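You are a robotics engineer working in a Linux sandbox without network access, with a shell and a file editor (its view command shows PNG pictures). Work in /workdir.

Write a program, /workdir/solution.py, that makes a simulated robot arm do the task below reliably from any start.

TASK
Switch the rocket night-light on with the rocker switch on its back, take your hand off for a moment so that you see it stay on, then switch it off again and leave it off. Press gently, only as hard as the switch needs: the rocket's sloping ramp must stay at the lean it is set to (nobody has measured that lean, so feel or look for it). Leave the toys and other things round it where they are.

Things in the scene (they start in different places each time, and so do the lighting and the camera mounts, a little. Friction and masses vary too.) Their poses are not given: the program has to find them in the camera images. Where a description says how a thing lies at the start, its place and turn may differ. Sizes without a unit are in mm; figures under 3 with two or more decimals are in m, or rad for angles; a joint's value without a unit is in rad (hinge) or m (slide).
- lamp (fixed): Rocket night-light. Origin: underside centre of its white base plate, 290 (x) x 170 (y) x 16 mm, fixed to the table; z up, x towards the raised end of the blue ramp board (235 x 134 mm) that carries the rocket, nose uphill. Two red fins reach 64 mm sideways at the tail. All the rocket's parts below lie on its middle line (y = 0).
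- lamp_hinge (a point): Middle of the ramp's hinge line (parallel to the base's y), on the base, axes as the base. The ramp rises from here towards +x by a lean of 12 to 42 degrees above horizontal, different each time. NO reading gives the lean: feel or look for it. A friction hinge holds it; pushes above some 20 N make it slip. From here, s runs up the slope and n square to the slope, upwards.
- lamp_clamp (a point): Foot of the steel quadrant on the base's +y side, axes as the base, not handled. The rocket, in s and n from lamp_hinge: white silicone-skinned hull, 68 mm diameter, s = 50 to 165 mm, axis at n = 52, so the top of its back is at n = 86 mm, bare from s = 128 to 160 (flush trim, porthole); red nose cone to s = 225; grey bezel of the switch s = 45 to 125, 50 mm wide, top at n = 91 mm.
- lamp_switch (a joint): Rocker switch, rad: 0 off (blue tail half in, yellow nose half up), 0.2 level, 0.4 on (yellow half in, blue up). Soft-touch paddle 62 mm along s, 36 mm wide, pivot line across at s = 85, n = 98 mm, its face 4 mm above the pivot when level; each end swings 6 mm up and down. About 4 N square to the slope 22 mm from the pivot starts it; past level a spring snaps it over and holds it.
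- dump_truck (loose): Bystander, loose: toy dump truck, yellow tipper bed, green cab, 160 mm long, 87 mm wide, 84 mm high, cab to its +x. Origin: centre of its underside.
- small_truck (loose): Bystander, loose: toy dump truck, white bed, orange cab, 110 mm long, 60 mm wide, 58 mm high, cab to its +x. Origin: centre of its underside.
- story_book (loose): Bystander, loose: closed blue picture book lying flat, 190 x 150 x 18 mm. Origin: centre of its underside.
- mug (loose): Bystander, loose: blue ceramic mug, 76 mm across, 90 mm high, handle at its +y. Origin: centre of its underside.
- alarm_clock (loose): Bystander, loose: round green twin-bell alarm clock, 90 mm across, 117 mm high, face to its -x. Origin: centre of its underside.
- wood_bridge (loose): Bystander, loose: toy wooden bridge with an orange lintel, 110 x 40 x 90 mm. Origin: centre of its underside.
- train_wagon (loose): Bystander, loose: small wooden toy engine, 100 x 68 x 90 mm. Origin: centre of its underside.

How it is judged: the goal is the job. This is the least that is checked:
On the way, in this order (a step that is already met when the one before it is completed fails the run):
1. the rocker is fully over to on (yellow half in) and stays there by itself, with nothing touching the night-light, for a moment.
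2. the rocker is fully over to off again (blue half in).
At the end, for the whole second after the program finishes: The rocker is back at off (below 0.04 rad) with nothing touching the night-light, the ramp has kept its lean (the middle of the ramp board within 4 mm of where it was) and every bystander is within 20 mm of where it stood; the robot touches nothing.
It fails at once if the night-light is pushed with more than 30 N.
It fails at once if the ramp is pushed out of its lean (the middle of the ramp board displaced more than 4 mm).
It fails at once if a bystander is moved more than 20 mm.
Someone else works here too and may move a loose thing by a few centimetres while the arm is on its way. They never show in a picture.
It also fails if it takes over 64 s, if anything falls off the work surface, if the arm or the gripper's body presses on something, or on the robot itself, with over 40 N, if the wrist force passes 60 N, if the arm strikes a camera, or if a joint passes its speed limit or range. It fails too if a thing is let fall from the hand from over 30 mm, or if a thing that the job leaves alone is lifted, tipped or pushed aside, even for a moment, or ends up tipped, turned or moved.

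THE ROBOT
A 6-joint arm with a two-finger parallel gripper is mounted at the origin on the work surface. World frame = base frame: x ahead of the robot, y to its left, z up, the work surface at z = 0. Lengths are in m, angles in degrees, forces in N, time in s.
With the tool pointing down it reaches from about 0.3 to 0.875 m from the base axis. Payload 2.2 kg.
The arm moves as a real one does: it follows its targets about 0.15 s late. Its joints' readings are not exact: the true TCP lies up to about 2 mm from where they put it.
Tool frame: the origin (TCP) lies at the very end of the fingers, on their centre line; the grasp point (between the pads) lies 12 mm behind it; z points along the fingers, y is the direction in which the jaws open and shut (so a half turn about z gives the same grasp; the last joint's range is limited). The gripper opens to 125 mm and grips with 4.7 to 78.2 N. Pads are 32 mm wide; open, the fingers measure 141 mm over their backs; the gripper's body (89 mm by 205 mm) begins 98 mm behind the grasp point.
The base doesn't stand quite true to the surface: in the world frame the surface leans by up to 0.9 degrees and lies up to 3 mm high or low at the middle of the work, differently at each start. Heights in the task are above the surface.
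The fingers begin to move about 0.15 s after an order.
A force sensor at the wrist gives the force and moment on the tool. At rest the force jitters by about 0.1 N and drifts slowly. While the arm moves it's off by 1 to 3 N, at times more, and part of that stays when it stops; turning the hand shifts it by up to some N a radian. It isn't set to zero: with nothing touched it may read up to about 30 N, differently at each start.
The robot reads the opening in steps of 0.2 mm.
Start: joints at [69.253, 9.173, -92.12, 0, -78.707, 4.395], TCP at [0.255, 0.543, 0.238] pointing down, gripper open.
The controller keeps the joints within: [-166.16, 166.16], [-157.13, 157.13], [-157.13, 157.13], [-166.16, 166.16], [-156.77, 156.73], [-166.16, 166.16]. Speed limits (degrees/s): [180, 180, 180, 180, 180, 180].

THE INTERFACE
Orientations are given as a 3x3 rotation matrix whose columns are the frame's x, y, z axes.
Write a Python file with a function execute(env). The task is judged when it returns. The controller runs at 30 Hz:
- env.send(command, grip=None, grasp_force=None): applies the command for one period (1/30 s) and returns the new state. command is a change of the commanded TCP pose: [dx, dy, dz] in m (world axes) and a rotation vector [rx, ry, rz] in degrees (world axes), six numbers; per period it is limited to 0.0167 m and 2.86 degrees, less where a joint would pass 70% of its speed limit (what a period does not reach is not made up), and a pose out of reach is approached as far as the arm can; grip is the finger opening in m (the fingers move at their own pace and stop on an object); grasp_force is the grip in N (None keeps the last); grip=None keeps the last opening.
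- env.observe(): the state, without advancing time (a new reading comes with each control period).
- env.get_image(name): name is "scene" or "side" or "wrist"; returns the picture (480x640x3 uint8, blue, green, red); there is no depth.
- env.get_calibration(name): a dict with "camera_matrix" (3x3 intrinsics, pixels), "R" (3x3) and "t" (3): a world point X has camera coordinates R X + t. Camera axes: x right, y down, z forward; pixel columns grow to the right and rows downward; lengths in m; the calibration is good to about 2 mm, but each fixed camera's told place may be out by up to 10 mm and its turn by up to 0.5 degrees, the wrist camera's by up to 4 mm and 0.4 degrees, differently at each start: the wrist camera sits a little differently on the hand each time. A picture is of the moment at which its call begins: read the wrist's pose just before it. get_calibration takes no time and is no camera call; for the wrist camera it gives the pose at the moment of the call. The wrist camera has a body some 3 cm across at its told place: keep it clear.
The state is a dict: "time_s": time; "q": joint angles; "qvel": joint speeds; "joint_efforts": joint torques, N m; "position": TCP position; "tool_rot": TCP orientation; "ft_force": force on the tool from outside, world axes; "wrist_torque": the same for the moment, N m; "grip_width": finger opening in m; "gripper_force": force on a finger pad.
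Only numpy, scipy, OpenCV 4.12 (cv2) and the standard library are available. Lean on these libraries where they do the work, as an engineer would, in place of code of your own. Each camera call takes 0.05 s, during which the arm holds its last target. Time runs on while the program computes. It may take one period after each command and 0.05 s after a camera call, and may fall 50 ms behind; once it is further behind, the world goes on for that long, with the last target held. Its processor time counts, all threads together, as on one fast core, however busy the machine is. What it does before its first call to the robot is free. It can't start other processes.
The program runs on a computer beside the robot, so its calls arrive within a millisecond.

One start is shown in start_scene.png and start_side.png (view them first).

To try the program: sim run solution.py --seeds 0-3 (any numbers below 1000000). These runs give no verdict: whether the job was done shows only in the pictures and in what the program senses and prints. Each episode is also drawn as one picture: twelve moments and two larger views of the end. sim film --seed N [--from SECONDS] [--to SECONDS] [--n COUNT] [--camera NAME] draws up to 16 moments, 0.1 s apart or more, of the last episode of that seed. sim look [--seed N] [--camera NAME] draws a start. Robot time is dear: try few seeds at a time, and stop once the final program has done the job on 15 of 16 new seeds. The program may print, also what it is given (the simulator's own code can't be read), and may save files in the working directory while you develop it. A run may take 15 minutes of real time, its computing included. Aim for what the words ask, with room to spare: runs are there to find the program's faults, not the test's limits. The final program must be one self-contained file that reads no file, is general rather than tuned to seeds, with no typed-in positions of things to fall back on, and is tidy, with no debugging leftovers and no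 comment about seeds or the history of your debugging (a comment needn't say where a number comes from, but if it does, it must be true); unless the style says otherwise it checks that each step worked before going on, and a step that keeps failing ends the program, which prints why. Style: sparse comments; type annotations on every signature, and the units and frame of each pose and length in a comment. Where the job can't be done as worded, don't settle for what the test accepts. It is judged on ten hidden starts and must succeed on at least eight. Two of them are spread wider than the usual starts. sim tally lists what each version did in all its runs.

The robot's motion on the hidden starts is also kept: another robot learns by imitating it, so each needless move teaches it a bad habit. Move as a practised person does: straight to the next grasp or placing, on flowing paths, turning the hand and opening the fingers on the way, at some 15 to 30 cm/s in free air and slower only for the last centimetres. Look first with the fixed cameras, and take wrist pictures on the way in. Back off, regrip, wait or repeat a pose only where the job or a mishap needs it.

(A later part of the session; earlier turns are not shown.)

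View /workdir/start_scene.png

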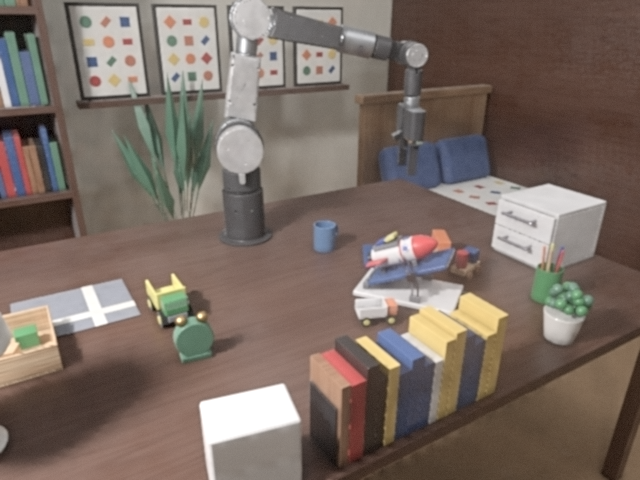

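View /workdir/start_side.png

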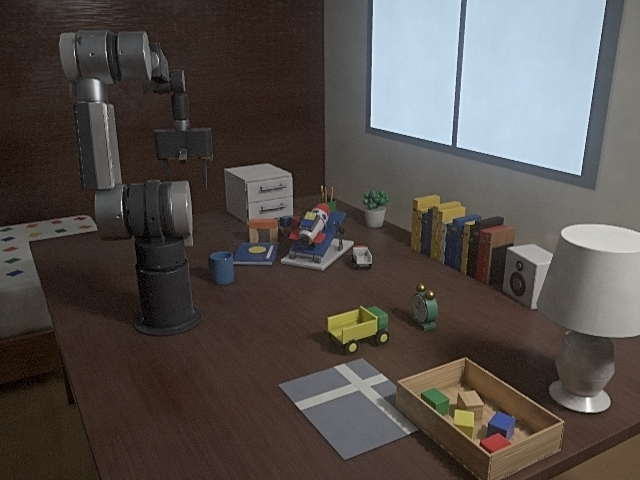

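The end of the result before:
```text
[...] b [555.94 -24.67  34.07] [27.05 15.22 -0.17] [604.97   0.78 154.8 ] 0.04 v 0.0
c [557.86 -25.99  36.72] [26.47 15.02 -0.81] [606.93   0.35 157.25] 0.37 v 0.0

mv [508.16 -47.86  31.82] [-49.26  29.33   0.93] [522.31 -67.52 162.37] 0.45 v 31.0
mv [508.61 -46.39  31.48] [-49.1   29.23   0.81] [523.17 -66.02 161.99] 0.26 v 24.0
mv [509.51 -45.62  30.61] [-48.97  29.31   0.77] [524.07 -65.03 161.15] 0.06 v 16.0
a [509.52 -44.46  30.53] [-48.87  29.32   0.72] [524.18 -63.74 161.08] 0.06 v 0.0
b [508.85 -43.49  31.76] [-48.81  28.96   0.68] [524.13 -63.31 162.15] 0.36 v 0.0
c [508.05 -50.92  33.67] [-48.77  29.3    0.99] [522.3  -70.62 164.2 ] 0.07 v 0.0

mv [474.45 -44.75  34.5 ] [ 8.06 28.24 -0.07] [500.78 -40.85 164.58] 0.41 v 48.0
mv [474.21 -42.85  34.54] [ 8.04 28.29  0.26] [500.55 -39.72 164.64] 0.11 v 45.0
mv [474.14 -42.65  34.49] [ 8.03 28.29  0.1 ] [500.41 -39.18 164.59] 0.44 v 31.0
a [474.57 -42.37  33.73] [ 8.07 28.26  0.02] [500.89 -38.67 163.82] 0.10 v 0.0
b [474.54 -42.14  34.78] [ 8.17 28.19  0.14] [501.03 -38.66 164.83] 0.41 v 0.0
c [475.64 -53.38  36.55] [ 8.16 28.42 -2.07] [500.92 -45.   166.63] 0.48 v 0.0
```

```bash
cd /workdir; cat > solution.py <<'E'
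"""Switch the rocket night-light on, watch it stay on, and switch it off again.

Frames
  world: the robot's base frame, m.
  ramp:  origin at the middle of the ramp's hinge line, axes (s, y, n), m.
  A lamp pose is [x, y, z, yaw, lean, roll]: the hinge point in the world (m), then the
  ramp's turn about the vertical, its lean and its sideways tilt (rad).
"""
import itertools
from collections.abc import Callable
from dataclasses import dataclass
from typing import Any

import cv2
import numpy as np
from scipy.optimize import least_squares
from scipy.spatial.transform import Rotation

Array = np.ndarray

# Lamp geometry: ramp frame, m.
HINGE_HEIGHT = 0.034  # above the table
NOSE_CENTRE = np.array([0.187, 0.0, 0.054])
PIVOT = np.array([0.085, 0.0, 0.098])
RAISED_N = 0.108  # the paddle's raised end
LEVEL_N = 0.102  # the paddle's face when level
OFF, ON = 0.0, 0.4  # rocker angles, rad

# Motion.
PERIOD = 1 / 30  # s
LAG = 0.12  # s, of the arm behind its target
CRUISE = 0.26  # m/s
ACCELERATION = 0.5  # m/s^2
TURN_RATE = 1.2  # rad/s, at most
PRESS_SPEED = 0.012  # m/s
LEVER = 0.027  # m along s, from the pivot to the middle of the fingertips
STANDOFF = 0.012  # m along n, above the raised end, where the slow press begins
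TOOL_IN_RAMP = np.diag([1.0, -1.0, -1.0])  # fingers into the slope, camera uphill

FORCE_LIMIT = 8.0  # N


class TaskError(Exception):
    """A step failed and the job cannot go on."""


# ---------------------------------------------------------------- lamp model

def ramp_axes(pose: Array) -> Array:
    """World directions of s, y and n, as columns, for one lamp pose or many."""
    angles = np.stack([pose[..., 3], pose[..., 5], -pose[..., 4]], axis=-1)
    return Rotation.from_euler("ZXY", angles).as_matrix()


def to_world(pose: Array, points: Array) -> Array:
    """Ramp-frame points (m) in the world (m)."""
    return pose[:3] + points @ ramp_axes(pose).T


def box(s: tuple[float, float], half_width: float, n: tuple[float, float]) -> Array:
    """Corners of a box on the middle line: ramp frame, m."""
    return np.array(list(itertools.product(s, (-half_width, half_width), n)))


def lathe(profile: list[tuple[float, float]]) -> Array:
    """Rings round the rocket's axis from (s, radius) pairs: ramp frame, m."""
    turn = np.linspace(0, 2 * np.pi, 20, endpoint=False)
    return np.array([[s, r * np.cos(a), 0.052 + r * np.sin(a)] for s, r in profile for a in turn])


RED, YELLOW, BLUE = range(3)
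# BGR weights that respond to each colour against its surroundings.
CONTRAST = np.array([[0, -1, 1], [-1, 0.5, 0.5], [1, 0, -1]], np.float32)

# Spots of known colour, as (ramp-frame points in m, colour, weight).
SPOTS = [
    (np.array([[0.101, y, 0.105] for y in (-0.012, 0.012)]), YELLOW, 3.0),
    (np.array([[0.070, y, 0.099] for y in (-0.009, 0.009)]), BLUE, 1.0),
    (np.array([[s, 0.0, 0.058] for s in (0.180, 0.195, 0.210)]), RED, 2.0),
    (np.array([[0.060, y, 0.052] for y in (-0.050, 0.050)]), RED, 1.0),
    (np.array([[s, y, 0.004] for s in np.linspace(0.03, 0.235, 8) for y in (-0.055, 0.055)]), BLUE, 2.0),
]


@dataclass
class Part:
    """A convex piece of the lamp: ramp-frame corners in m."""
    corners: Array
    colour: int
    hidden_by: tuple[Array, ...] = ()


HULL = lathe([(0.035, 0.035), (0.167, 0.035)])
FINS = box((0.040, 0.100), 0.068, (0.048, 0.056))
NOSE = lathe([(0.165, 0.034), (0.180, 0.0323), (0.195, 0.0274), (0.210, 0.0198), (0.225, 0.0073)])
PORTHOLE = np.array([[0.1422 + 0.0089 * np.cos(a), 0.0089 * np.sin(a), 0.087]
                     for a in np.linspace(0, 2 * np.pi, 12, endpoint=False)])
RIGID_PARTS = [
    Part(NOSE, RED, (HULL,)),
    Part(PORTHOLE, BLUE),
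    Part(box((0.0113, 0.2463), 0.067, (-0.004, 0.0047)), BLUE, (HULL, FINS, NOSE)),
]


def paddle_parts(rocker: float) -> list[Part]:
    """The two halves of the paddle at a rocker angle (rad)."""
    tilt = Rotation.from_euler("y", rocker - (ON + OFF) / 2)
    return [Part(PIVOT + tilt.apply(box(span, 0.018, (0.0, 0.004))), colour)
            for span, colour in (((0.0, 0.031), YELLOW), ((-0.031, 0.0), BLUE))]


# -------------------------------------------------------------------- vision

@dataclass
class View:
    """A picture and the 3x4 matrix that takes world points (m) to its pixels."""
    matrix: Array
    image: Array

    def project(self, points: Array) -> Array:
        rays = points @ self.matrix[:, :3].T + self.matrix[:, 3]
        return rays[..., :2] / rays[..., 2:]


def look(env: Any, camera: str) -> View:
    calibration = env.get_calibration(camera)
    extrinsics = np.column_stack([calibration["R"], calibration["t"]])
    return View(np.asarray(calibration["camera_matrix"]) @ extrinsics, env.get_image(camera))


def colour_maps(image: Array) -> Array:
    """How red, yellow and blue each pixel is, 0 to 1, whatever its brightness."""
    b, g, r = cv2.split(image.astype(np.float32) + 4)
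    value = cv2.max(cv2.max(b, g), r)
    red = (r - cv2.max(g, b) - cv2.absdiff(g, b)) / value
    yellow = (cv2.min(r, g) - b - cv2.absdiff(r, g) / 2) / value
    blue = (b - r) / value
    return cv2.merge([(red - 0.18) / 0.15, (yellow - 0.08) / 0.15, (blue - 0.12) / 0.2]).clip(0, 1)


def colour_scores(poses: Array, view: View, maps: Array) -> Array:
    """For each lamp pose, the weighted share of the spots that show their colour."""
    axes = ramp_axes(poses).transpose(0, 2, 1)
    scale = maps.shape[1] / view.image.shape[1]
    total = np.zeros(len(poses))
    for points, colour, weight in SPOTS:
        pixels = (view.project(poses[:, None, :3] + points @ axes) * scale).astype(np.float32)
        total += weight * cv2.remap(maps[..., colour], pixels, None, cv2.INTER_LINEAR).mean(axis=1)
    return total / sum(weight for _, _, weight in SPOTS)


def red_blobs(maps: Array) -> Array:
    """Pixel centres of the red patches that could be the nose cone in a fixed camera."""
    _, _, stats, centres = cv2.connectedComponentsWithStats((maps[..., RED] > 0.5).astype(np.uint8))
    area = stats[:, cv2.CC_STAT_AREA]
    return centres[(area > 15) & (area < 1500)]


def find_lamp(views: list[View]) -> Array:
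    """Rough lamp pose from the two fixed cameras: the nose, then the rest swung round it."""
    maps = [colour_maps(view.image) for view in views]
    soft = [cv2.GaussianBlur(m, (0, 0), 2.0) for m in maps]
    angles = np.radians(list(itertools.product(range(-180, 180, 4), range(12, 43, 3), [0])))
    poses = np.column_stack([np.zeros_like(angles), angles])
    nose_offsets = ramp_axes(poses) @ NOSE_CENTRE
    best_score, best = 0.15, None
    for pair in itertools.product(*map(red_blobs, maps)):
        nose = cv2.triangulatePoints(views[0].matrix, views[1].matrix, *pair)[:, 0]
        nose = nose[:3] / nose[3]
        miss = max(np.linalg.norm(view.project(nose) - pixel) for view, pixel in zip(views, pair))
        if miss > 10 or not 0.09 < nose[2] < 0.24 or not 0.3 < np.hypot(*nose[:2]) < 1.05:
            continue
        poses[:, :3] = nose - nose_offsets
        scores = np.mean([colour_scores(poses, v, m) for v, m in zip(views, soft)], axis=0)
        scores -= 0.1 * ((poses[:, 2] - HINGE_HEIGHT) / 0.025) ** 2
        if scores.max() > best_score:
            best_score, best = scores.max(), poses[scores.argmax()].copy()
    if best is None:
        raise TaskError("the fixed cameras do not show the night-light")
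    return best


def align_colours(pose: Array, view: View) -> Array:
    """Slide and turn a rough lamp pose until its colours match a wrist picture."""
    maps = cv2.GaussianBlur(colour_maps(cv2.pyrDown(view.image)), (0, 0), 2.5)
    shifts = np.linspace(-0.036, 0.036, 13)  # m, world x and y
    grid = np.array(list(itertools.product(shifts, shifts, np.radians(range(-20, 21, 4)))))
    poses = np.tile(pose, (len(grid), 1))
    poses[:, :2] += grid[:, :2]
    poses[:, 3] += grid[:, 2]
    middle = (PIVOT + NOSE_CENTRE) / 2
    poses[:, :3] += (ramp_axes(pose) - ramp_axes(poses)) @ middle
    return poses[colour_scores(poses, view, maps).argmax()]


def clear_of_hand(pixels: Array) -> Array:
    """Which wrist-camera pixels lie in the picture and off the shut fingers and the body."""
    u, v = pixels.T
    fingers = (v > 255) & (np.abs(u - 305) < 30 + 0.3 * (v - 255))
    return (u > 5) & (u < 635) & (v > 5) & (v < 385) & ~fingers


def outline(part: Part, pose: Array, view: View) -> tuple[Array, Array]:
    """Visible points of a part's outline (ramp frame, m) and their outward pixel normals."""
    pixels = view.project(to_world(pose, part.corners)).astype(np.float32)
    ring = cv2.convexHull(pixels, returnPoints=False)[:, 0]
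    following = np.roll(ring, -1)
    sides = pixels[following] - pixels[ring]
    lengths = np.linalg.norm(sides, axis=1)
    ends = np.cumsum(lengths)
    along = np.linspace(0, ends[-1], 48, endpoint=False)
    side = np.searchsorted(ends, along, side="right")
    back = ((ends[side] - along) / lengths[side])[:, None]
    points = back * part.corners[ring[side]] + (1 - back) * part.corners[following[side]]
    normals = sides[side, ::-1] * [1, -1] / lengths[side, None]
    spots = view.project(to_world(pose, points))
    visible = clear_of_hand(spots)
    for cover in part.hidden_by:
        shape = cv2.convexHull(view.project(to_world(pose, cover)).astype(np.float32))
        visible &= np.array([cv2.pointPolygonTest(shape, tuple(p), True) < -2 for p in spots])
    return points[visible], normals[visible]


def match_edges(parts: list[Part], pose: Array, view: View, reach: float) -> tuple[Array, Array, Array]:
    """Outline points (ramp frame, m), their normals, and the colour edges within `reach` pixels."""
    steps = np.arange(-reach, reach + 0.1, 0.5)
    nearness = np.exp(-0.5 * (steps / reach) ** 2)
    found = [(np.empty((0, 3)), np.empty((0, 2)), np.empty((0, 2)))]
    for part in parts:
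        points, normals = outline(part, pose, view)
        if not len(points):
            continue
        lines = view.project(to_world(pose, points))[:, None] + steps[:, None] * normals[:, None]
        colours = cv2.remap(view.image, lines.astype(np.float32), None, cv2.INTER_LINEAR,
                            borderMode=cv2.BORDER_REPLICATE)
        profile = cv2.GaussianBlur(colours @ CONTRAST[part.colour], (9, 1), 2.0)
        fall = -np.gradient(profile, axis=1)
        rows, peak = np.arange(len(points)), (fall * nearness).argmax(axis=1)
        sharp = fall[rows, peak] > 2.0
        found.append((points[sharp], normals[sharp], lines[rows, peak][sharp]))
    return tuple(np.concatenate(column) for column in zip(*found))


def edge_errors(pose: Array, view: View, points: Array, normals: Array, edges: Array) -> Array:
    """Pixel distances from outline points to their edges."""
    return ((view.project(to_world(pose, points)) - edges) * normals).sum(axis=1)


def fit_edges(parts: list[Part], pose: Array, view: View, reach: float) -> tuple[Array, int]:
    """One round of outline fitting: the better lamp pose and how many points agree with it."""
    matches = match_edges(parts, pose, view, reach)

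    def errors(trial: Array) -> Array:
        on_table = [(trial[2] - HINGE_HEIGHT) / 0.005, trial[5] / 0.005]
        return np.append(edge_errors(trial, view, *matches), on_table)

    fit = least_squares(errors, pose, loss="cauchy", f_scale=reach / 4, x_scale=[1, 1, 1, 5, 5, 5], max_nfev=6)
    return fit.x, int((np.abs(fit.fun[:-2]) < 1.5).sum())


# -------------------------------------------------------------------- motion

class Arm:
    """Streams TCP poses (world frame, m) and removes the steady offset between order and reading."""

    def __init__(self, env: Any) -> None:
        self.env = env
        self.state = env.observe()
        self.target = np.array(self.state["position"])
        self.rotation = Rotation.from_matrix(self.state["tool_rot"])
        self.order = self.target.copy()
        self.offset = np.zeros(3)
        self.history = [np.append(self.time, self.order)]

    @property
    def time(self) -> float:
        return self.state["time_s"]

    def step(self, target: Array, rotation: Rotation) -> None:
        move = target - self.offset - self.order
        move *= min(1.0, 0.016 / (np.linalg.norm(move) + 1e-12))
        turn = (rotation * self.rotation.inv()).as_rotvec(degrees=True)
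        turn *= min(1.0, 2.8 / (np.linalg.norm(turn) + 1e-12))
        self.state = self.env.send(np.concatenate([move, turn]), grip=0.0, grasp_force=15.0)
        self.target, self.order = target, self.order + move
        self.rotation = Rotation.from_rotvec(turn, degrees=True) * self.rotation
        self.history = self.history[-15:] + [np.append(self.time, self.order)]

    def trim(self) -> None:
        """Update the offset; for use in free air only."""
        times, *orders = np.transpose(self.history)
        due = [np.interp(self.time - LAG, times, axis) for axis in orders]
        self.offset += 0.08 * (self.state["position"] - due - self.offset)


def bezier(controls: Array, u: Array | float) -> Array:
    u = np.asarray(u)[..., None]
    return np.concatenate([(1 - u) ** 3, 3 * u * (1 - u) ** 2, 3 * u ** 2 * (1 - u), u ** 3], axis=-1) @ controls
E
cat > t1.py <<'E'
import pickle,glob,time,numpy as np
from solution import *
np.set_printoptions(precision=1,suppress=True,linewidth=160)
def V(c,im): return View(c['camera_matrix']@np.c_[c['R'],c['t']],im)
def show(x): return f"{to_world(x,PIVOT)*1000} z{x[2]*1000:.0f} {np.degrees(x[3:])}"
for f in sorted(glob.glob('data/e_*')):
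    d=pickle.load(open(f,'rb')); t=time.process_time(); x0=find_lamp([V(*v) for v in d['views']]); print(f,show(x0),time.process_time()-t)
    for sh in d['shots'][:6]:
        v=V(sh[2],sh[3]); t=time.process_time(); x=align_colours(x0,v); ts=[time.process_time()-t]; s=show(x)
        for r in (20,12,8,4):
            t=time.process_time(); x,n=fit_edges(RIGID_PARTS+paddle_parts(OFF),x,v,r); ts.append(time.process_time()-t)
        print('  ',s,'->',show(x),n,np.array(ts)*1000)
E
OMP_NUM_THREADS=1 OPENBLAS_NUM_THREADS=1 python3 t1.py
```

```bash
cd /workdir; for s in $(seq 10 25); do sim look --seed $s --camera side >/dev/null; done; python3 -c "
import cv2,numpy as np,glob,os
fs=sorted(glob.glob('pics/look_*'),key=os.path.getmtime)[-16:]
a=[cv2.resize(cv2.imread(f)[150:350,180:460],None,fx=1.6,fy=1.6) for f in fs]
cv2.imwrite('/tmp/m.png',np.vstack([np.hstack(a[i:i+4]) for i in range(0,16,4)]))"
```

View /tmp/m.png

```text
data/e_274042.pkl [611.    0.1 142.6] z21 [20. 21.  0.] 0.6535499949999999
   [594.3   4.4 142.6] z21 [36. 21.  0.] -> [606.2   0.2 149.9] z33 [26.6 15.6 -2.2] 68 [18.  13.   6.9  8.1  8.6]
   [600.5  -3.5 142.6] z21 [24. 21.  0.] -> [606.5  -0.1 151.8] z35 [26.9 14.9 -0.4] 191 [17.3  8.8  8.6  8.   7.4]
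   [602.2  -1.  142.6] z21 [28. 21.  0.] -> [606.    0.3 151.9] z35 [27.1 14.9 -0.1] 189 [18.2  9.3  9.2  7.   7.1]
   [602.2  -1.  142.6] z21 [28. 21.  0.] -> [605.4   0.8 152.3] z36 [27.  14.9 -0.1] 190 [18.2  7.8  8.3  7.2  6.9]
   [602.2  -1.  142.6] z21 [28. 21.  0.] -> [605.2   0.7 152.9] z36 [27.2 14.8 -0.1] 172 [17.6  7.5  8.   7.1  7. ]
   [608.2   5.  142.6] z21 [28. 21.  0.] -> [605.8   0.9 152.4] z36 [27.2 15.1 -0.2] 138 [17.6  6.9  7.6  7.9  8.6]
data/e_277155.pkl [535.8 -55.  159. ] z30 [-52.  33.   0.] 0.17395650899999993
   [517.8 -61.  159. ] z30 [-52.  33.   0.] -> [519.7 -63.  167.8] z40 [-49.9  30.6  -0.6] 94 [19.6  7.1  8.   6.4  7.8]
   [520.8 -63.5 159. ] z30 [-48.  33.   0.] -> [522.5 -66.7 162.1] z35 [-49.3  29.1   0.6] 184 [19.6  9.1  9.   6.9  8.8]
   [520.8 -63.5 159. ] z30 [-48.  33.   0.] -> [523.7 -66.  161.2] z34 [-49.2  28.7   0.6] 201 [19.1  8.9  8.9  7.3  7.9]
   [520.8 -63.5 159. ] z30 [-48.  33.   0.] -> [524.5 -65.1 161.1] z34 [-49.1  28.6   0.6] 199 [19.2  9.   9.   7.7  7.5]
   [520.8 -63.5 159. ] z30 [-48.  33.   0.] -> [524.5 -64.  160.9] z34 [-48.9  28.7   0.4] 175 [18.6  9.4  8.6  7.3  8. ]
   [526.8 -63.5 159. ] z30 [-48.  33.   0.] -> [525.3 -64.5 159.2] z32 [-48.8  28.9   0.6] 144 [18.5  8.1  6.8  7.1  7.6]
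data/e_297826.pkl [509.3 -43.3 154.2] z26 [ 4. 33.  0.] 0.1297239280000002
   [497.7 -41.1 154.2] z26 [ 8. 33.  0.] -> [503.2 -43.  159.7] z33 [ 8.3 28.4  0.2] 57 [19.7  8.2  8.   8.3  8. ]
   [497.7 -41.1 154.2] z26 [ 8. 33.  0.] -> [502.5 -40.4 161.3] z35 [ 8.  28.2 -0.1] 193 [19.2  9.3  7.9  7.7  9.3]
   [503.7 -41.1 154.2] z26 [ 8. 33.  0.] -> [502.2 -39.4 161.6] z35 [ 8.  28.1  0.2] 195 [19.5 11.3  8.   7.7  8.2]
   [497.7 -41.1 154.2] z26 [ 8. 33.  0.] -> [501.4 -38.8 163.6] z37 [ 8.  27.7  0.1] 184 [19.4 11.3  9.8  8.8  8.8]
   [497.7 -41.1 154.2] z26 [ 8. 33.  0.] -> [501.2 -38.7 163.8] z38 [ 8.1 27.7  0.1] 154 [19.4 10.1  8.   8.4  8.9]
   [509.7 -35.1 154.2] z26 [ 8. 33.  0.] -> [503.  -38.3 161. ] z34 [ 8.2 28.2  0. ] 125 [20.1  9.2  8.4  9.4  7.3]
```

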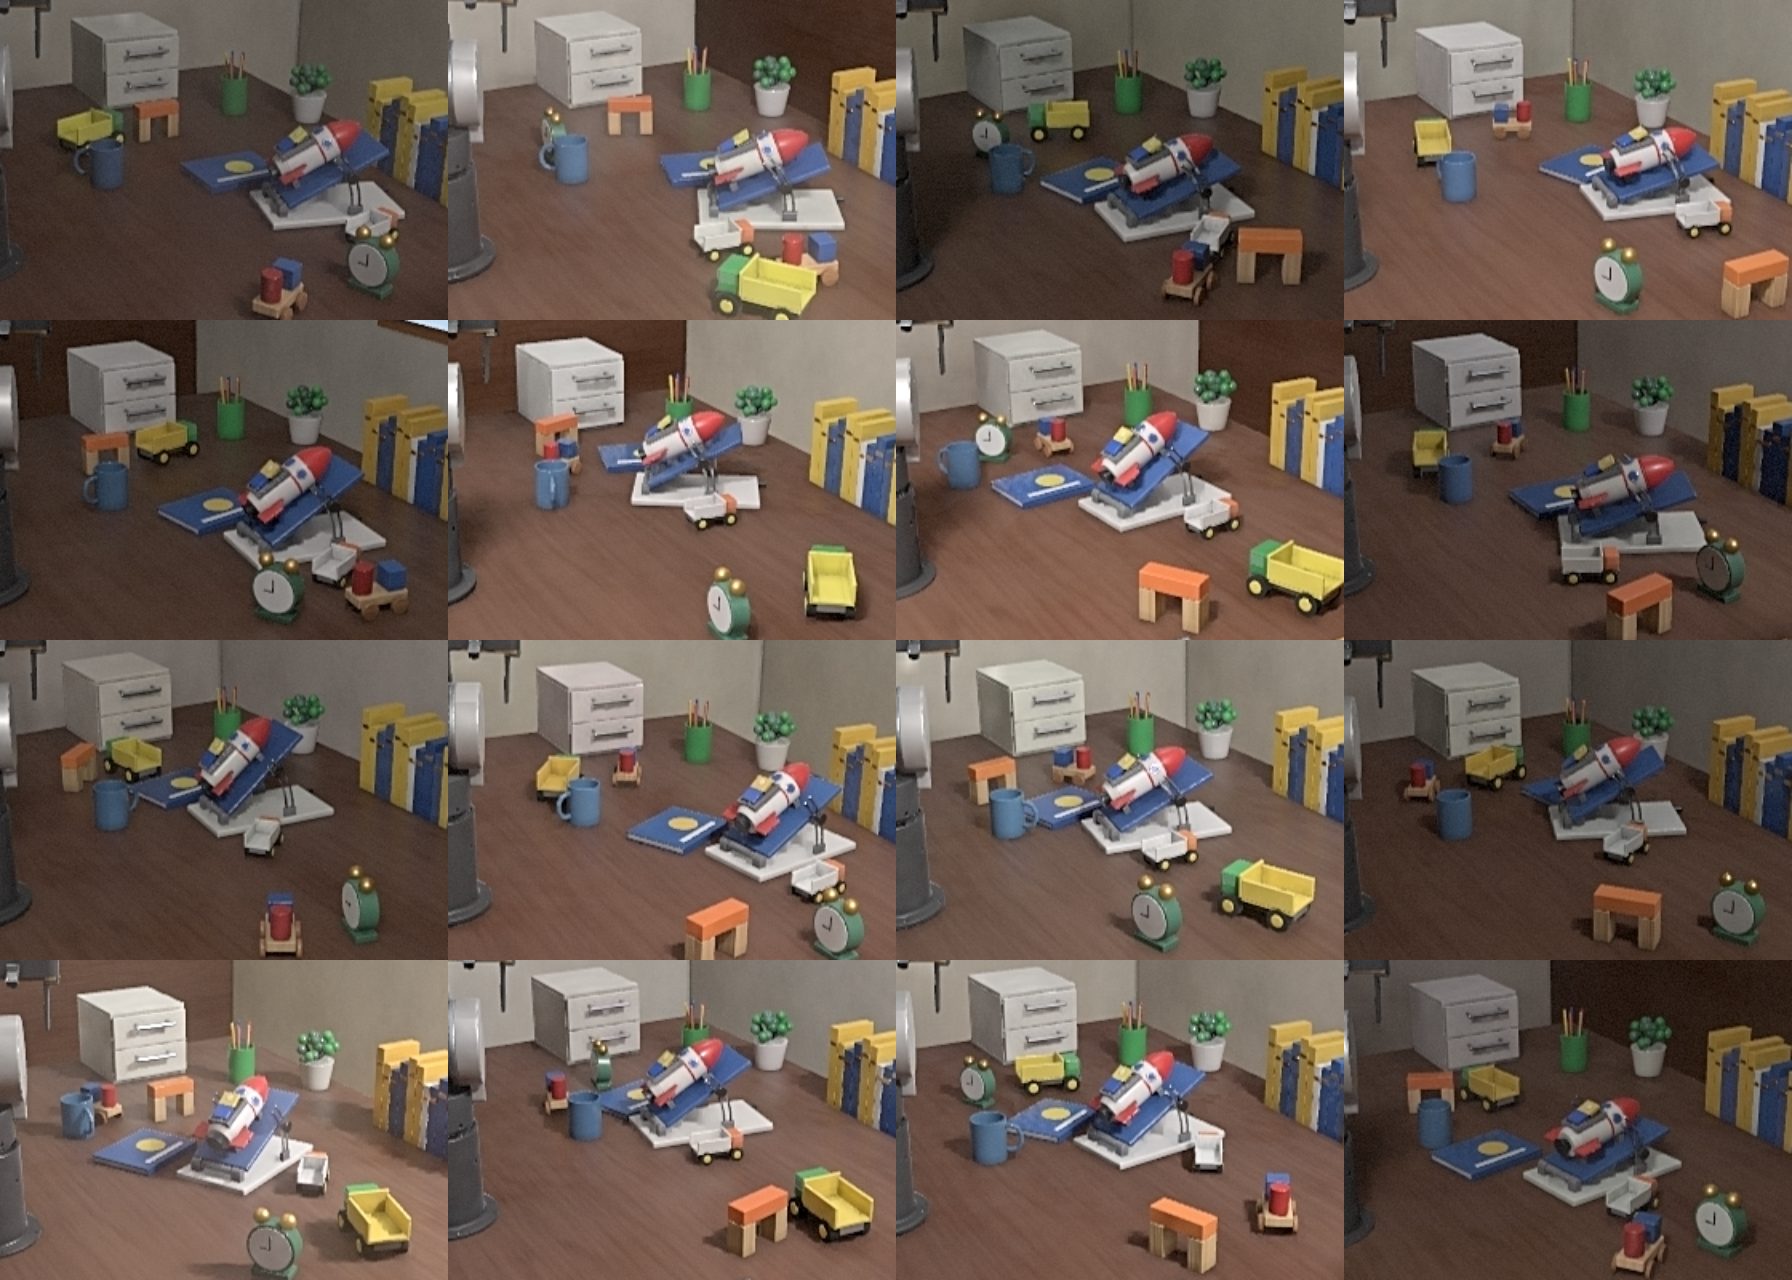

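```bash
cd /workdir; cp solution.py head.py; cat > tail1.py <<'E'


def pace(controls: Array, top_speed: float, end_speed: float) -> tuple[Array, Array, Array]:
    """Timetable of a Bezier path: times (s), curve parameters and distances left (m)."""
    u = np.linspace(0, 1, 200)
    steps = np.linalg.norm(np.diff(bezier(controls, u), axis=0), axis=1)
    done = np.append(0, np.cumsum(steps))
    left = done[-1] - done
    speed = np.sqrt(np.minimum(2 * ACCELERATION * done, end_speed ** 2 + 2 * ACCELERATION * left))
    speed = np.minimum(speed, top_speed)
    return np.append(0, np.cumsum(2 * steps / (speed[:-1] + speed[1:]))), u, left


def execute(env):
    import pickle
    views=[look(env,"scene"),look(env,"side")]
    pose=find_lamp(views); print(pose)
    arm=Arm(env); log=[]; shots=[]
    start,R0=arm.target,arm.rotation
    def controls(p):
        g=np.array([PIVOT[0]+LEVER,0,RAISED_N+STANDOFF])
        a,b=to_world(p,np.array([g+[0,0,.22],g]))
        return np.array([start,start+(a-start)/3+[0,0,.01],a,b])
    T,U,L=pace(controls(pose),CRUISE,PRESS_SPEED)
    t0=arm.time; f1=pose.copy(); f2=pose.copy(); marks=[.22,.08]; jobs=[]; first=True
    while arm.time-t0<T[-1]:
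        t=arm.time-t0+PERIOD; u=np.interp(t,T,U); left=np.interp(t,T,L)
        f1+=.25*(pose-f1); f2+=.25*(f1-f2)
        R1=Rotation.from_matrix(ramp_axes(f2)@TOOL_IN_RAMP); w=min(1,t/(T[-1]*.85)); w=w*w*(3-2*w)
        arm.step(bezier(controls(f2),u),Rotation.from_rotvec((R1*R0.inv()).as_rotvec()*w)*R0); arm.trim()
        log.append(('fly',arm.state,arm.target))
        if jobs:
            r=jobs.pop(0)
            if r==0: tr=align_colours(pose,v)
            else: tr,n=fit_edges(RIGID_PARTS+paddle_parts(OFF),tr,v,r)
            if not jobs: pose=tr; print(arm.time,pose,n)
        elif marks and left<marks[0]:
            marks.pop(0); v=look(env,'wrist'); shots.append((v.matrix,v.image)); jobs=[0,20,12,8,4] if first else [8,4]; first=False; tr=pose
    N=ramp_axes(pose)[:,2]
    def press(s):
        n=RAISED_N+STANDOFF; fs=[]
        while n>.095:
            n-=PRESS_SPEED*PERIOD; arm.step(to_world(pose,np.array([s,0,n])),arm.rotation); log.append(('press',arm.state,arm.target))
            fs.append(arm.state['ft_force']@N)
            if len(fs)>12 and fs[-1]-np.median(fs[5:12])>5.5: break
    def glide(c,e):
        T,U,L=pace(c,.1,e); t0=arm.time
        while arm.time-t0<T[-1]:
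            arm.step(bezier(c,np.interp(arm.time-t0+PERIOD,T,U)),arm.rotation); log.append(('glide',arm.state,arm.target))
    def wait(k):
        for _ in range(k): arm.step(arm.target,arm.rotation); log.append(('wait',arm.state,arm.target))
    def shot(): v=look(env,'wrist'); shots.append((v.matrix,v.image))
    press(PIVOT[0]+LEVER)
    g=to_world(pose,np.array([PIVOT[0]-LEVER,0,RAISED_N+STANDOFF]))
    glide(np.array([arm.target,arm.target+N*.04,g+N*.02,g]),0); wait(10); shot(); wait(10)
    press(PIVOT[0]-LEVER)
    glide(np.linspace(arm.target,arm.target+N*.05,4),0); wait(6); shot()
    f='data/p_%d.pkl'%int(abs(env.get_calibration('scene')['t'][0])*1e6); print(f)
    pickle.dump(dict(log=log,shots=shots,pose=pose,views=[(v.matrix,v.image) for v in views]),open(f,'wb'))
E
cat head.py tail1.py > probe.py; sim run probe.py --seeds 2-3
cat > plog.py <<'E'
import pickle,glob,sys,numpy as np,cv2
from head import *
np.set_printoptions(precision=1,suppress=True,linewidth=160,floatmode='fixed')
rows=[]
for f in sorted(glob.glob('data/p_*')):
    d=pickle.load(open(f,'rb')); A=ramp_axes(d['pose']); print(f); k=0
    for i,(tag,s,t) in enumerate(d['log']):
        k=k+1 if tag!='press' else 0
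        if i>90 and k<10: print(tag,'%.2f'%s['time_s'],(s['position']-d['pose'][:3])@A*1000,'%.1f'%((t-d['pose'][:3])@A[:,2]*1000),s['ft_force']@A)
    rows.append(np.hstack([im for _,im in d['shots']]))
cv2.imwrite('/tmp/m.png',cv2.resize(np.vstack(rows),None,fx=.75,fy=.75))
E
python3 plog.py
```

View /tmp/m.png

```text
seed 2: ran (10.21 s, 0.07 s of it while the program computed)
  peaks (forces smoothed over 0.04 s; joint_speed as a share of its limit): {'wrist_N': 14.4, 'joint_speed': 0.3}
  printed:
    [ 0.52474062 -0.04087944  0.03049752 -0.90757121  0.57595865  0.        ]
    2.5583 [ 0.50723015 -0.04538615  0.03406983 -0.85951621  0.51157319  0.00860324] 186
    3.0083 [ 0.50799964 -0.04402728  0.0326345  -0.85352621  0.5027731   0.00760354] 178
    data/p_277155.pkl
seed 3: ran (10.8 s)
  peaks (forces smoothed over 0.04 s; joint_speed as a share of its limit): {'wrist_N': 13.12, 'joint_speed': 0.24}
  printed:
    [ 0.56945413 -0.01504323  0.02066512  0.34906585  0.36651914  0.        ]
    2.55 [ 0.55598194 -0.02622591  0.0348661   0.47059887  0.25994199 -0.00579713] 196
    3.0 [ 5.55285323e-01 -2.46901857e-02  3.50997773e-02  4.69629985e-01
      2.62898895e-01 -4.41858602e-06] 167
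    data/p_274042.pkl
seed 2 drawn, picture: /workdir/pics/film_9_2.png
seed 3 drawn, picture: /workdir/pics/film_9_3.png
2 run
data/p_274042.pkl
press 3.47 [112.6  -4.2 120.0] 119.6 [ 2.8 -2.7 -1.0]
press 3.50 [113.1  -3.9 118.8] 119.2 [ 2.9 -2.7 -0.8]
press 3.53 [113.5  -3.6 117.9] 118.8 [ 2.9 -2.2 -0.8]
press 3.57 [113.9  -3.3 117.4] 118.4 [ 2.7 -2.2 -0.1]
press 3.60 [114.4  -3.1 117.0] 118.0 [ 2.9 -2.3 -0.1]
press 3.63 [114.8  -3.0 116.6] 117.6 [ 3.3 -2.8 -0.5]
press 3.67 [115.1  -2.9 116.2] 117.2 [ 3.1 -2.6 -0.1]
press 3.70 [115.2  -2.8 115.7] 116.8 [ 3.1 -2.6 -0.4]
press 3.73 [115.2  -2.7 115.1] 116.4 [ 3.0 -2.7 -0.1]
press 3.77 [115.3  -2.6 114.6] 116.0 [ 3.3 -2.5 -0.2]
press 3.80 [115.4  -2.6 114.2] 115.6 [ 3.3 -2.4 -0.5]
press 3.83 [115.6  -2.6 113.8] 115.2 [ 3.3 -2.4 -0.4]
press 3.87 [115.7  -2.6 113.3] 114.8 [ 2.9 -2.2 -0.3]
press 3.90 [115.7  -2.6 112.9] 114.4 [ 3.2 -2.5 -0.2]
press 3.93 [115.8  -2.6 112.4] 114.0 [ 3.3 -2.3 -0.2]
press 3.97 [115.8  -2.6 112.0] 113.6 [ 3.1 -2.4 -0.2]
press 4.00 [115.9  -2.6 111.6] 113.2 [ 3.2 -2.8 -0.1]
press 4.03 [115.9  -2.6 111.2] 112.8 [ 3.3 -3.0 -0.2]
press 4.07 [115.8  -2.5 110.6] 112.4 [ 3.2 -3.0 -0.2]
press 4.10 [115.5  -2.5 110.0] 112.0 [ 3.0 -2.5 -0.0]
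press 4.13 [115.3  -2.3 109.4] 111.6 [ 3.1 -2.7 -0.5]
press 4.17 [115.1  -2.3 108.9] 111.2 [ 3.1 -2.5 -0.4]
press 4.20 [115.0  -2.2 108.4] 110.8 [ 3.5 -2.9 -0.5]
press 4.23 [114.9  -2.2 107.9] 110.4 [ 3.3 -2.6 -0.4]
press 4.27 [114.9  -2.2 107.5] 110.0 [ 3.5 -2.7 -0.4]
press 4.30 [114.8  -2.2 107.1] 109.6 [ 3.3 -2.7 -0.2]
press 4.33 [114.8  -2.2 106.7] 109.2 [ 2.5 -2.6  1.0]
press 4.37 [114.9  -2.2 106.5] 108.8 [ 2.6 -2.2  2.6]
press 4.40 [115.0  -2.2 106.3] 108.4 [ 2.5 -2.1  3.0]
press 4.43 [115.0  -2.2 106.0] 108.0 [ 2.6 -1.9  3.0]
press 4.47 [115.2  -2.2 105.5] 107.6 [ 3.2 -1.8  2.8]
press 4.50 [115.3  -2.2 105.1] 107.2 [ 3.1 -1.8  2.5]
press 4.53 [115.5  -2.2 104.7] 106.8 [ 3.3 -1.6  2.5]
press 4.57 [115.5  -2.2 104.2] 106.4 [ 3.9 -1.7  2.6]
press 4.60 [115.6  -2.2 103.8] 106.0 [ 4.2 -1.9  2.4]
press 4.63 [115.8  -2.2 103.3] 105.6 [ 4.2 -1.6  2.1]
press 4.67 [115.8  -2.2 102.9] 105.2 [ 5.0 -1.9  1.8]
press 4.70 [115.9  -2.3 102.5] 104.8 [ 5.3 -1.9  1.8]
press 4.73 [115.6  -2.3 102.0] 104.4 [ 4.7 -2.3  1.0]
press 4.77 [115.1  -2.3 101.4] 104.0 [ 3.6 -2.5  0.4]
press 4.80 [114.4  -2.1 100.7] 103.6 [ 3.0 -2.8 -0.9]
press 4.83 [113.7  -1.8 100.0] 103.2 [ 2.7 -1.8 -1.1]
press 4.87 [113.2  -1.6  99.3] 102.8 [ 2.7 -1.8 -0.8]
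press 4.90 [113.2  -1.7  98.8] 102.4 [ 2.6 -2.1 -0.7]
press 4.93 [113.3  -1.8  98.5] 102.0 [ 2.8 -2.6 -0.7]
press 4.97 [113.7  -1.9  98.3] 101.6 [ 3.0 -2.6 -0.4]
press 5.00 [113.7  -1.9  98.1] 101.2 [ 2.1 -2.3  1.4]
press 5.03 [113.8  -2.0  98.0] 100.8 [ 2.0 -2.0  3.3]
press 5.07 [113.8  -2.0  97.9] 100.4 [ 1.7 -2.1  5.1]
press 5.10 [113.8  -2.0  97.8] 100.0 [ 1.1 -1.6  7.9]
glide 5.13 [113.8  -2.0  97.8] 100.4 [ 0.7 -1.3  9.3]
glide 5.17 [113.8  -2.0  97.7] 101.1 [ 0.4 -0.9 11.3]
glide 5.20 [113.8  -2.0  97.7] 102.5 [ 0.2 -0.9 11.6]
glide 5.23 [113.8  -2.0  97.7] 104.4 [ 0.3 -0.9 11.5]
glide 5.27 [113.8  -2.0  97.7] 106.9 [ 0.4 -1.1 10.7]
glide 5.30 [113.8  -2.0  97.8] 109.9 [ 0.9 -1.7  6.7]
glide 5.33 [113.8  -1.9  98.2] 113.1 [ 2.5 -3.3 -0.1]
glide 5.37 [113.7  -1.4  99.1] 116.1 [ 4.3 -2.9 -1.9]
glide 5.40 [113.1  -0.8 101.0] 119.0 [ 3.8 -1.8 -1.6]
press 6.85 [ 60.7  -2.0 115.7] 119.6 [ 3.0 -2.5 -0.2]
press 6.88 [ 60.7  -2.1 115.7] 119.2 [ 3.0 -2.6 -0.2]
press 6.92 [ 60.7  -2.1 115.6] 118.8 [ 3.3 -2.7 -0.1]
press 6.95 [ 60.8  -2.2 115.5] 118.4 [ 3.1 -2.3 -0.2]
press 6.98 [ 60.8  -2.2 115.2] 118.0 [ 3.3 -2.4 -0.2]
press 7.02 [ 60.7  -2.3 114.9] 117.6 [ 3.3 -2.8  0.0]
press 7.05 [ 60.6  -2.3 114.5] 117.2 [ 3.3 -2.7 -0.1]
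press 7.08 [ 60.5  -2.3 114.0] 116.8 [ 3.2 -2.7 -0.3]
press 7.12 [ 60.4  -2.3 113.6] 116.4 [ 3.3 -2.5 -0.5]
press 7.15 [ 60.4  -2.3 113.2] 116.0 [ 3.3 -2.7 -0.9]
press 7.18 [ 60.3  -2.4 112.8] 115.6 [ 3.0 -2.6 -0.5]
press 7.22 [ 60.3  -2.4 112.4] 115.2 [ 3.0 -2.8 -0.6]
press 7.25 [ 60.3  -2.5 112.1] 114.8 [ 3.3 -2.7 -0.5]
press 7.28 [ 60.3  -2.5 111.7] 114.4 [ 3.1 -2.9 -0.3]
press 7.32 [ 60.3  -2.6 111.3] 114.0 [ 2.8 -2.5 -0.3]
press 7.35 [ 60.3  -2.6 110.9] 113.6 [ 2.8 -2.5 -0.3]
press 7.38 [ 60.2  -2.7 110.5] 113.2 [ 2.9 -2.6 -0.4]
press 7.42 [ 60.2  -2.7 110.1] 112.8 [ 3.0 -2.4 -0.5]
press 7.45 [ 60.2  -2.8 109.7] 112.4 [ 3.1 -2.4 -0.2]
press 7.48 [ 60.2  -2.8 109.4] 112.0 [ 3.0 -2.7 -0.3]
press 7.52 [ 60.2  -2.8 109.0] 111.6 [ 3.2 -2.8 -0.8]
press 7.55 [ 60.3  -2.7 108.6] 111.2 [ 3.0 -2.7 -0.7]
press 7.58 [ 60.3  -2.6 108.1] 110.8 [ 3.0 -2.8 -0.4]
press 7.62 [ 60.3  -2.5 107.7] 110.4 [ 3.0 -2.7 -0.4]
press 7.65 [ 60.4  -2.4 107.3] 110.0 [ 2.8 -2.8 -0.2]
press 7.68 [ 60.4  -2.4 106.9] 109.6 [ 2.8 -2.5  0.0]
press 7.72 [ 60.5  -2.3 106.5] 109.2 [ 2.8 -2.8 -0.2]
press 7.75 [ 60.5  -2.3 106.1] 108.8 [ 3.0 -2.5 -0.2]
press 7.78 [ 60.5  -2.3 105.8] 108.4 [ 2.5 -2.7  2.4]
press 7.82 [ 60.5  -2.3 105.7] 108.0 [ 2.0 -2.4  3.5]
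press 7.85 [ 60.4  -2.3 105.5] 107.6 [ 1.4 -2.7  3.7]
press 7.88 [ 60.3  -2.3 105.0] 107.2 [ 1.4 -2.7  3.8]
press 7.92 [ 60.1  -2.3 104.5] 106.8 [ 1.1 -2.6  3.3]
press 7.95 [ 60.0  -2.3 103.9] 106.4 [ 1.0 -2.6  3.2]
press 7.98 [ 59.9  -2.3 103.4] 106.0 [ 0.6 -2.7  2.9]
press 8.02 [ 59.7  -2.3 102.9] 105.6 [ 0.5 -2.9  2.8]
press 8.05 [ 59.7  -2.3 102.4] 105.2 [ 0.6 -3.4  2.3]
press 8.08 [ 59.7  -2.2 101.9] 104.8 [ 1.1 -3.3  1.6]
press 8.12 [ 59.9  -2.1 101.4] 104.4 [ 1.3 -3.5  1.4]
press 8.15 [ 60.3  -2.0 101.0] 104.0 [ 1.9 -2.9  0.8]
press 8.18 [ 60.6  -2.0 100.6] 103.6 [ 2.0 -3.1  0.5]
press 8.22 [ 60.8  -1.9 100.3] 103.2 [ 2.0 -2.6  0.6]
press 8.25 [61.0 -2.0 99.9] 102.8 [ 2.9 -2.1 -0.6]
press 8.28 [61.2 -1.9 99.5] 102.4 [ 3.2 -2.3 -0.1]
press 8.32 [61.3 -2.0 99.2] 102.0 [ 3.0 -2.9 -0.2]
press 8.35 [61.2 -1.9 98.8] 101.6 [ 3.2 -2.8 -0.2]
press 8.38 [61.1 -1.9 98.4] 101.2 [ 2.8 -2.8  0.2]
press 8.42 [61.0 -1.9 98.0] 100.8 [ 2.7 -2.6  0.9]
press 8.45 [61.1 -2.0 97.9] 100.4 [ 2.4 -1.9  3.6]
press 8.48 [61.1 -2.0 97.9] 100.0 [ 2.1 -1.7  4.8]
press 8.52 [61.1 -2.0 97.7] 99.6 [ 1.7 -1.2  8.5]
glide 8.55 [61.2 -2.0 97.7] 99.9 [ 0.9 -0.8  9.8]
glide 8.58 [61.1 -2.0 97.6] 100.7 [ 0.7 -0.3 12.5]
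glide 8.62 [61.2 -2.0 97.6] 102.1 [ 0.4  0.1 12.6]
glide 8.65 [61.2 -2.0 97.6] 104.0 [ 0.6 -0.2 12.7]
glide 8.68 [61.1 -2.0 97.6] 106.5 [ 0.7 -0.2 11.7]
glide 8.72 [61.1 -2.0 97.8] 109.6 [ 1.4 -1.1  7.2]
glide 8.75 [61.1 -1.9 98.1] 112.9 [ 3.2 -3.3 -0.3]
glide 8.78 [60.5 -1.2 98.9] 116.3 [ 3.0 -2.3 -1.6]
glide 8.82 [ 59.5  -0.3 100.5] 119.6 [ 2.6 -2.3 -1.9]
data/p_277155.pkl
press 3.48 [114.2  -2.2 119.7] 119.6 [ -5.5  -4.9 -10.2]
press 3.51 [114.2  -1.7 118.2] 119.2 [-4.6 -3.9 -9.7]
press 3.54 [114.0  -1.3 117.1] 118.8 [ -4.7  -3.7 -10.0]
press 3.58 [113.8  -0.9 116.1] 118.4 [-5.1 -4.0 -9.6]
press 3.61 [113.6  -0.7 115.4] 118.0 [-5.2 -4.8 -9.7]
press 3.64 [113.6  -0.5 114.8] 117.6 [-4.9 -4.8 -9.5]
press 3.67 [113.6  -0.2 114.3] 117.2 [-4.9 -5.0 -9.5]
press 3.71 [113.6  -0.0 113.8] 116.8 [-5.1 -4.5 -9.4]
press 3.74 [113.7   0.1 113.4] 116.4 [-5.0 -4.6 -9.7]
press 3.77 [113.6   0.1 112.9] 116.0 [-5.7 -4.6 -9.2]
press 3.81 [113.7   0.2 112.4] 115.6 [-5.5 -4.4 -9.1]
press 3.84 [113.7   0.2 112.0] 115.2 [-5.3 -4.6 -9.0]
press 3.88 [113.8   0.3 111.6] 114.8 [-5.3 -4.4 -9.1]
press 3.91 [113.9   0.3 111.1] 114.4 [-5.2 -4.3 -9.2]
press 3.94 [113.9   0.3 110.7] 114.0 [-5.1 -3.9 -9.3]
press 3.98 [114.0   0.3 110.3] 113.6 [-5.3 -4.4 -9.4]
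press 4.01 [114.1   0.4 109.9] 113.2 [-5.2 -4.0 -9.8]
press 4.04 [114.2   0.4 109.5] 112.8 [ -4.9  -4.3 -10.0]
press 4.08 [114.3   0.4 109.1] 112.4 [ -4.9  -4.3 -10.0]
press 4.11 [114.4   0.5 108.8] 112.0 [-5.2 -4.5 -9.3]
press 4.14 [114.4   0.5 108.4] 111.6 [-5.8 -5.0 -6.8]
press 4.17 [114.5   0.5 108.2] 111.2 [-6.0 -5.3 -6.3]
press 4.21 [114.6   0.5 107.8] 110.8 [-5.5 -4.9 -6.3]
press 4.24 [114.7   0.5 107.3] 110.4 [-4.8 -4.9 -6.8]
press 4.28 [114.8   0.5 106.9] 110.0 [-4.5 -4.7 -6.6]
press 4.31 [114.9   0.5 106.5] 109.6 [-4.1 -4.8 -6.7]
press 4.34 [115.0   0.5 106.1] 109.2 [-3.6 -4.6 -6.9]
press 4.38 [115.1   0.5 105.7] 108.8 [-3.5 -5.0 -6.8]
press 4.41 [115.2   0.5 105.3] 108.4 [-2.9 -5.0 -7.0]
press 4.44 [115.2   0.5 104.8] 108.0 [-2.8 -4.5 -7.4]
press 4.47 [114.9   0.5 104.3] 107.6 [-3.6 -4.3 -7.1]
press 4.51 [114.5   0.5 103.7] 107.2 [-4.4 -4.3 -7.6]
press 4.54 [114.0   0.2 103.0] 106.8 [-4.9 -4.5 -8.9]
press 4.58 [113.4  -0.2 102.3] 106.4 [-5.0 -3.9 -9.3]
press 4.61 [113.0  -0.7 101.7] 106.0 [-4.8 -5.0 -9.5]
press 4.64 [112.8  -0.8 101.2] 105.6 [-5.1 -4.7 -9.5]
press 4.67 [112.8  -0.8 100.8] 105.2 [-5.2 -4.6 -9.4]
press 4.71 [112.8  -0.8 100.5] 104.8 [-6.2 -5.4 -6.1]
press 4.74 [112.9  -0.7 100.4] 104.4 [-7.4 -5.6 -3.6]
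glide 4.78 [112.9  -0.7 100.3] 104.8 [-8.2 -5.7 -0.1]
glide 4.81 [112.9  -0.7 100.2] 105.5 [-9.5 -6.1  2.8]
glide 4.84 [112.9  -0.7 100.2] 106.9 [-9.5 -6.3  3.8]
glide 4.88 [112.9  -0.7 100.2] 108.8 [-9.1 -6.4  3.3]
glide 4.91 [112.9  -0.7 100.2] 111.3 [-9.3 -6.2  2.2]
glide 4.94 [112.9  -0.8 100.4] 114.3 [-8.2 -5.0 -4.1]
glide 4.97 [113.1  -0.9 101.0] 117.4 [ -4.8  -4.1 -11.6]
glide 5.01 [113.0  -1.6 102.4] 120.4 [ -4.9  -5.6 -12.1]
glide 5.04 [112.7  -1.7 104.8] 123.2 [ -5.9  -5.8 -10.6]
press 6.49 [ 60.0  -0.1 114.7] 119.6 [-5.1 -4.5 -9.5]
press 6.53 [ 60.0  -0.1 114.7] 119.2 [-5.1 -4.7 -9.7]
press 6.56 [ 60.0   0.1 114.6] 118.8 [-5.0 -4.3 -9.8]
press 6.59 [ 60.0   0.2 114.4] 118.4 [-5.3 -4.5 -9.5]
press 6.62 [ 60.0   0.2 114.2] 118.0 [-4.9 -4.7 -9.6]
press 6.66 [ 60.0   0.2 113.8] 117.6 [-5.1 -4.9 -9.6]
press 6.69 [ 59.9   0.0 113.4] 117.2 [-5.4 -4.5 -9.9]
press 6.72 [ 59.9  -0.1 113.0] 116.8 [-5.5 -4.1 -9.8]
press 6.76 [ 59.8  -0.1 112.5] 116.4 [-5.1 -4.1 -9.9]
press 6.79 [ 59.8  -0.2 112.1] 116.0 [-5.2 -4.0 -9.8]
press 6.83 [ 59.8  -0.2 111.7] 115.6 [-4.9 -4.2 -9.5]
press 6.86 [ 59.8  -0.1 111.3] 115.2 [-5.0 -4.2 -9.5]
press 6.89 [ 59.9  -0.1 111.0] 114.8 [-4.8 -4.2 -9.3]
press 6.92 [ 59.9  -0.1 110.6] 114.4 [-4.9 -4.2 -9.2]
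press 6.96 [ 59.9  -0.1 110.2] 114.0 [-5.2 -4.2 -9.5]
press 6.99 [ 59.9  -0.1 109.8] 113.6 [-5.0 -4.7 -9.5]
press 7.03 [ 59.9  -0.1 109.4] 113.2 [-5.4 -4.2 -9.6]
press 7.06 [ 59.9  -0.1 109.0] 112.8 [-5.2 -4.4 -9.6]
press 7.09 [ 59.9  -0.1 108.6] 112.4 [-5.2 -4.5 -9.6]
press 7.12 [ 59.9  -0.1 108.2] 112.0 [-5.0 -4.2 -9.6]
press 7.16 [ 59.9  -0.1 107.8] 111.6 [-5.2 -4.5 -8.3]
press 7.19 [ 59.9  -0.1 107.6] 111.2 [-6.1 -4.8 -6.3]
press 7.22 [ 59.8  -0.0 107.3] 110.8 [-6.8 -5.3 -5.5]
press 7.26 [ 59.7  -0.1 106.9] 110.4 [-6.8 -5.3 -5.8]
press 7.29 [ 59.6  -0.1 106.4] 110.0 [-6.9 -5.4 -5.9]
press 7.33 [ 59.5  -0.0 105.9] 109.6 [-7.6 -5.3 -6.1]
press 7.36 [ 59.3  -0.1 105.5] 109.2 [-8.0 -4.9 -6.0]
press 7.39 [ 59.2  -0.1 105.0] 108.8 [-8.3 -4.9 -6.5]
press 7.42 [ 59.2  -0.1 104.5] 108.4 [-8.2 -5.0 -7.0]
press 7.46 [ 59.2  -0.1 104.1] 108.0 [-7.7 -4.4 -7.4]
press 7.49 [ 59.4  -0.1 103.7] 107.6 [-7.2 -4.4 -7.7]
press 7.53 [ 59.7  -0.1 103.3] 107.2 [-6.6 -4.2 -7.8]
press 7.56 [ 59.9  -0.0 103.0] 106.8 [-6.2 -4.5 -8.3]
press 7.59 [ 60.0  -0.0 102.6] 106.4 [-5.8 -4.6 -8.4]
press 7.62 [ 60.2  -0.0 102.2] 106.0 [-5.6 -4.6 -9.1]
press 7.66 [ 60.3  -0.0 101.8] 105.6 [-5.5 -4.3 -9.2]
press 7.69 [ 60.4  -0.0 101.4] 105.2 [-5.2 -4.6 -9.7]
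press 7.72 [ 60.4  -0.1 101.0] 104.8 [ -5.1  -4.8 -10.1]
press 7.76 [ 60.3  -0.1 100.6] 104.4 [-5.6 -4.8 -9.7]
press 7.79 [ 60.3  -0.1 100.2] 104.0 [-5.6 -4.6 -9.4]
press 7.83 [60.2 -0.1 99.8] 103.6 [-5.3 -4.9 -9.5]
press 7.86 [60.2 -0.1 99.4] 103.2 [-5.4 -5.0 -9.4]
press 7.89 [60.2 -0.1 99.1] 102.8 [-5.7 -5.3 -5.9]
press 7.92 [60.3 -0.1 99.0] 102.4 [-7.1 -5.8 -3.1]
glide 7.96 [60.3 -0.1 98.9] 102.7 [-7.8 -6.3  1.3]
glide 7.99 [60.3 -0.0 98.8] 103.5 [-8.9 -6.9  4.3]
glide 8.03 [60.3 -0.0 98.8] 104.9 [-8.9 -6.9  5.5]
glide 8.06 [60.3 -0.1 98.8] 106.8 [-8.8 -7.0  5.0]
glide 8.09 [60.3 -0.0 98.8] 109.3 [-8.9 -6.7  4.1]
glide 8.12 [60.3 -0.1 99.0] 112.4 [-7.4 -4.8 -2.4]
glide 8.16 [60.2 -0.3 99.5] 115.7 [ -4.7  -3.1 -10.5]
glide 8.19 [ 59.8  -1.4 100.7] 119.1 [ -4.5  -4.7 -10.8]
glide 8.22 [ 59.4  -2.3 102.6] 122.4 [ -5.2  -5.4 -10.4]
```

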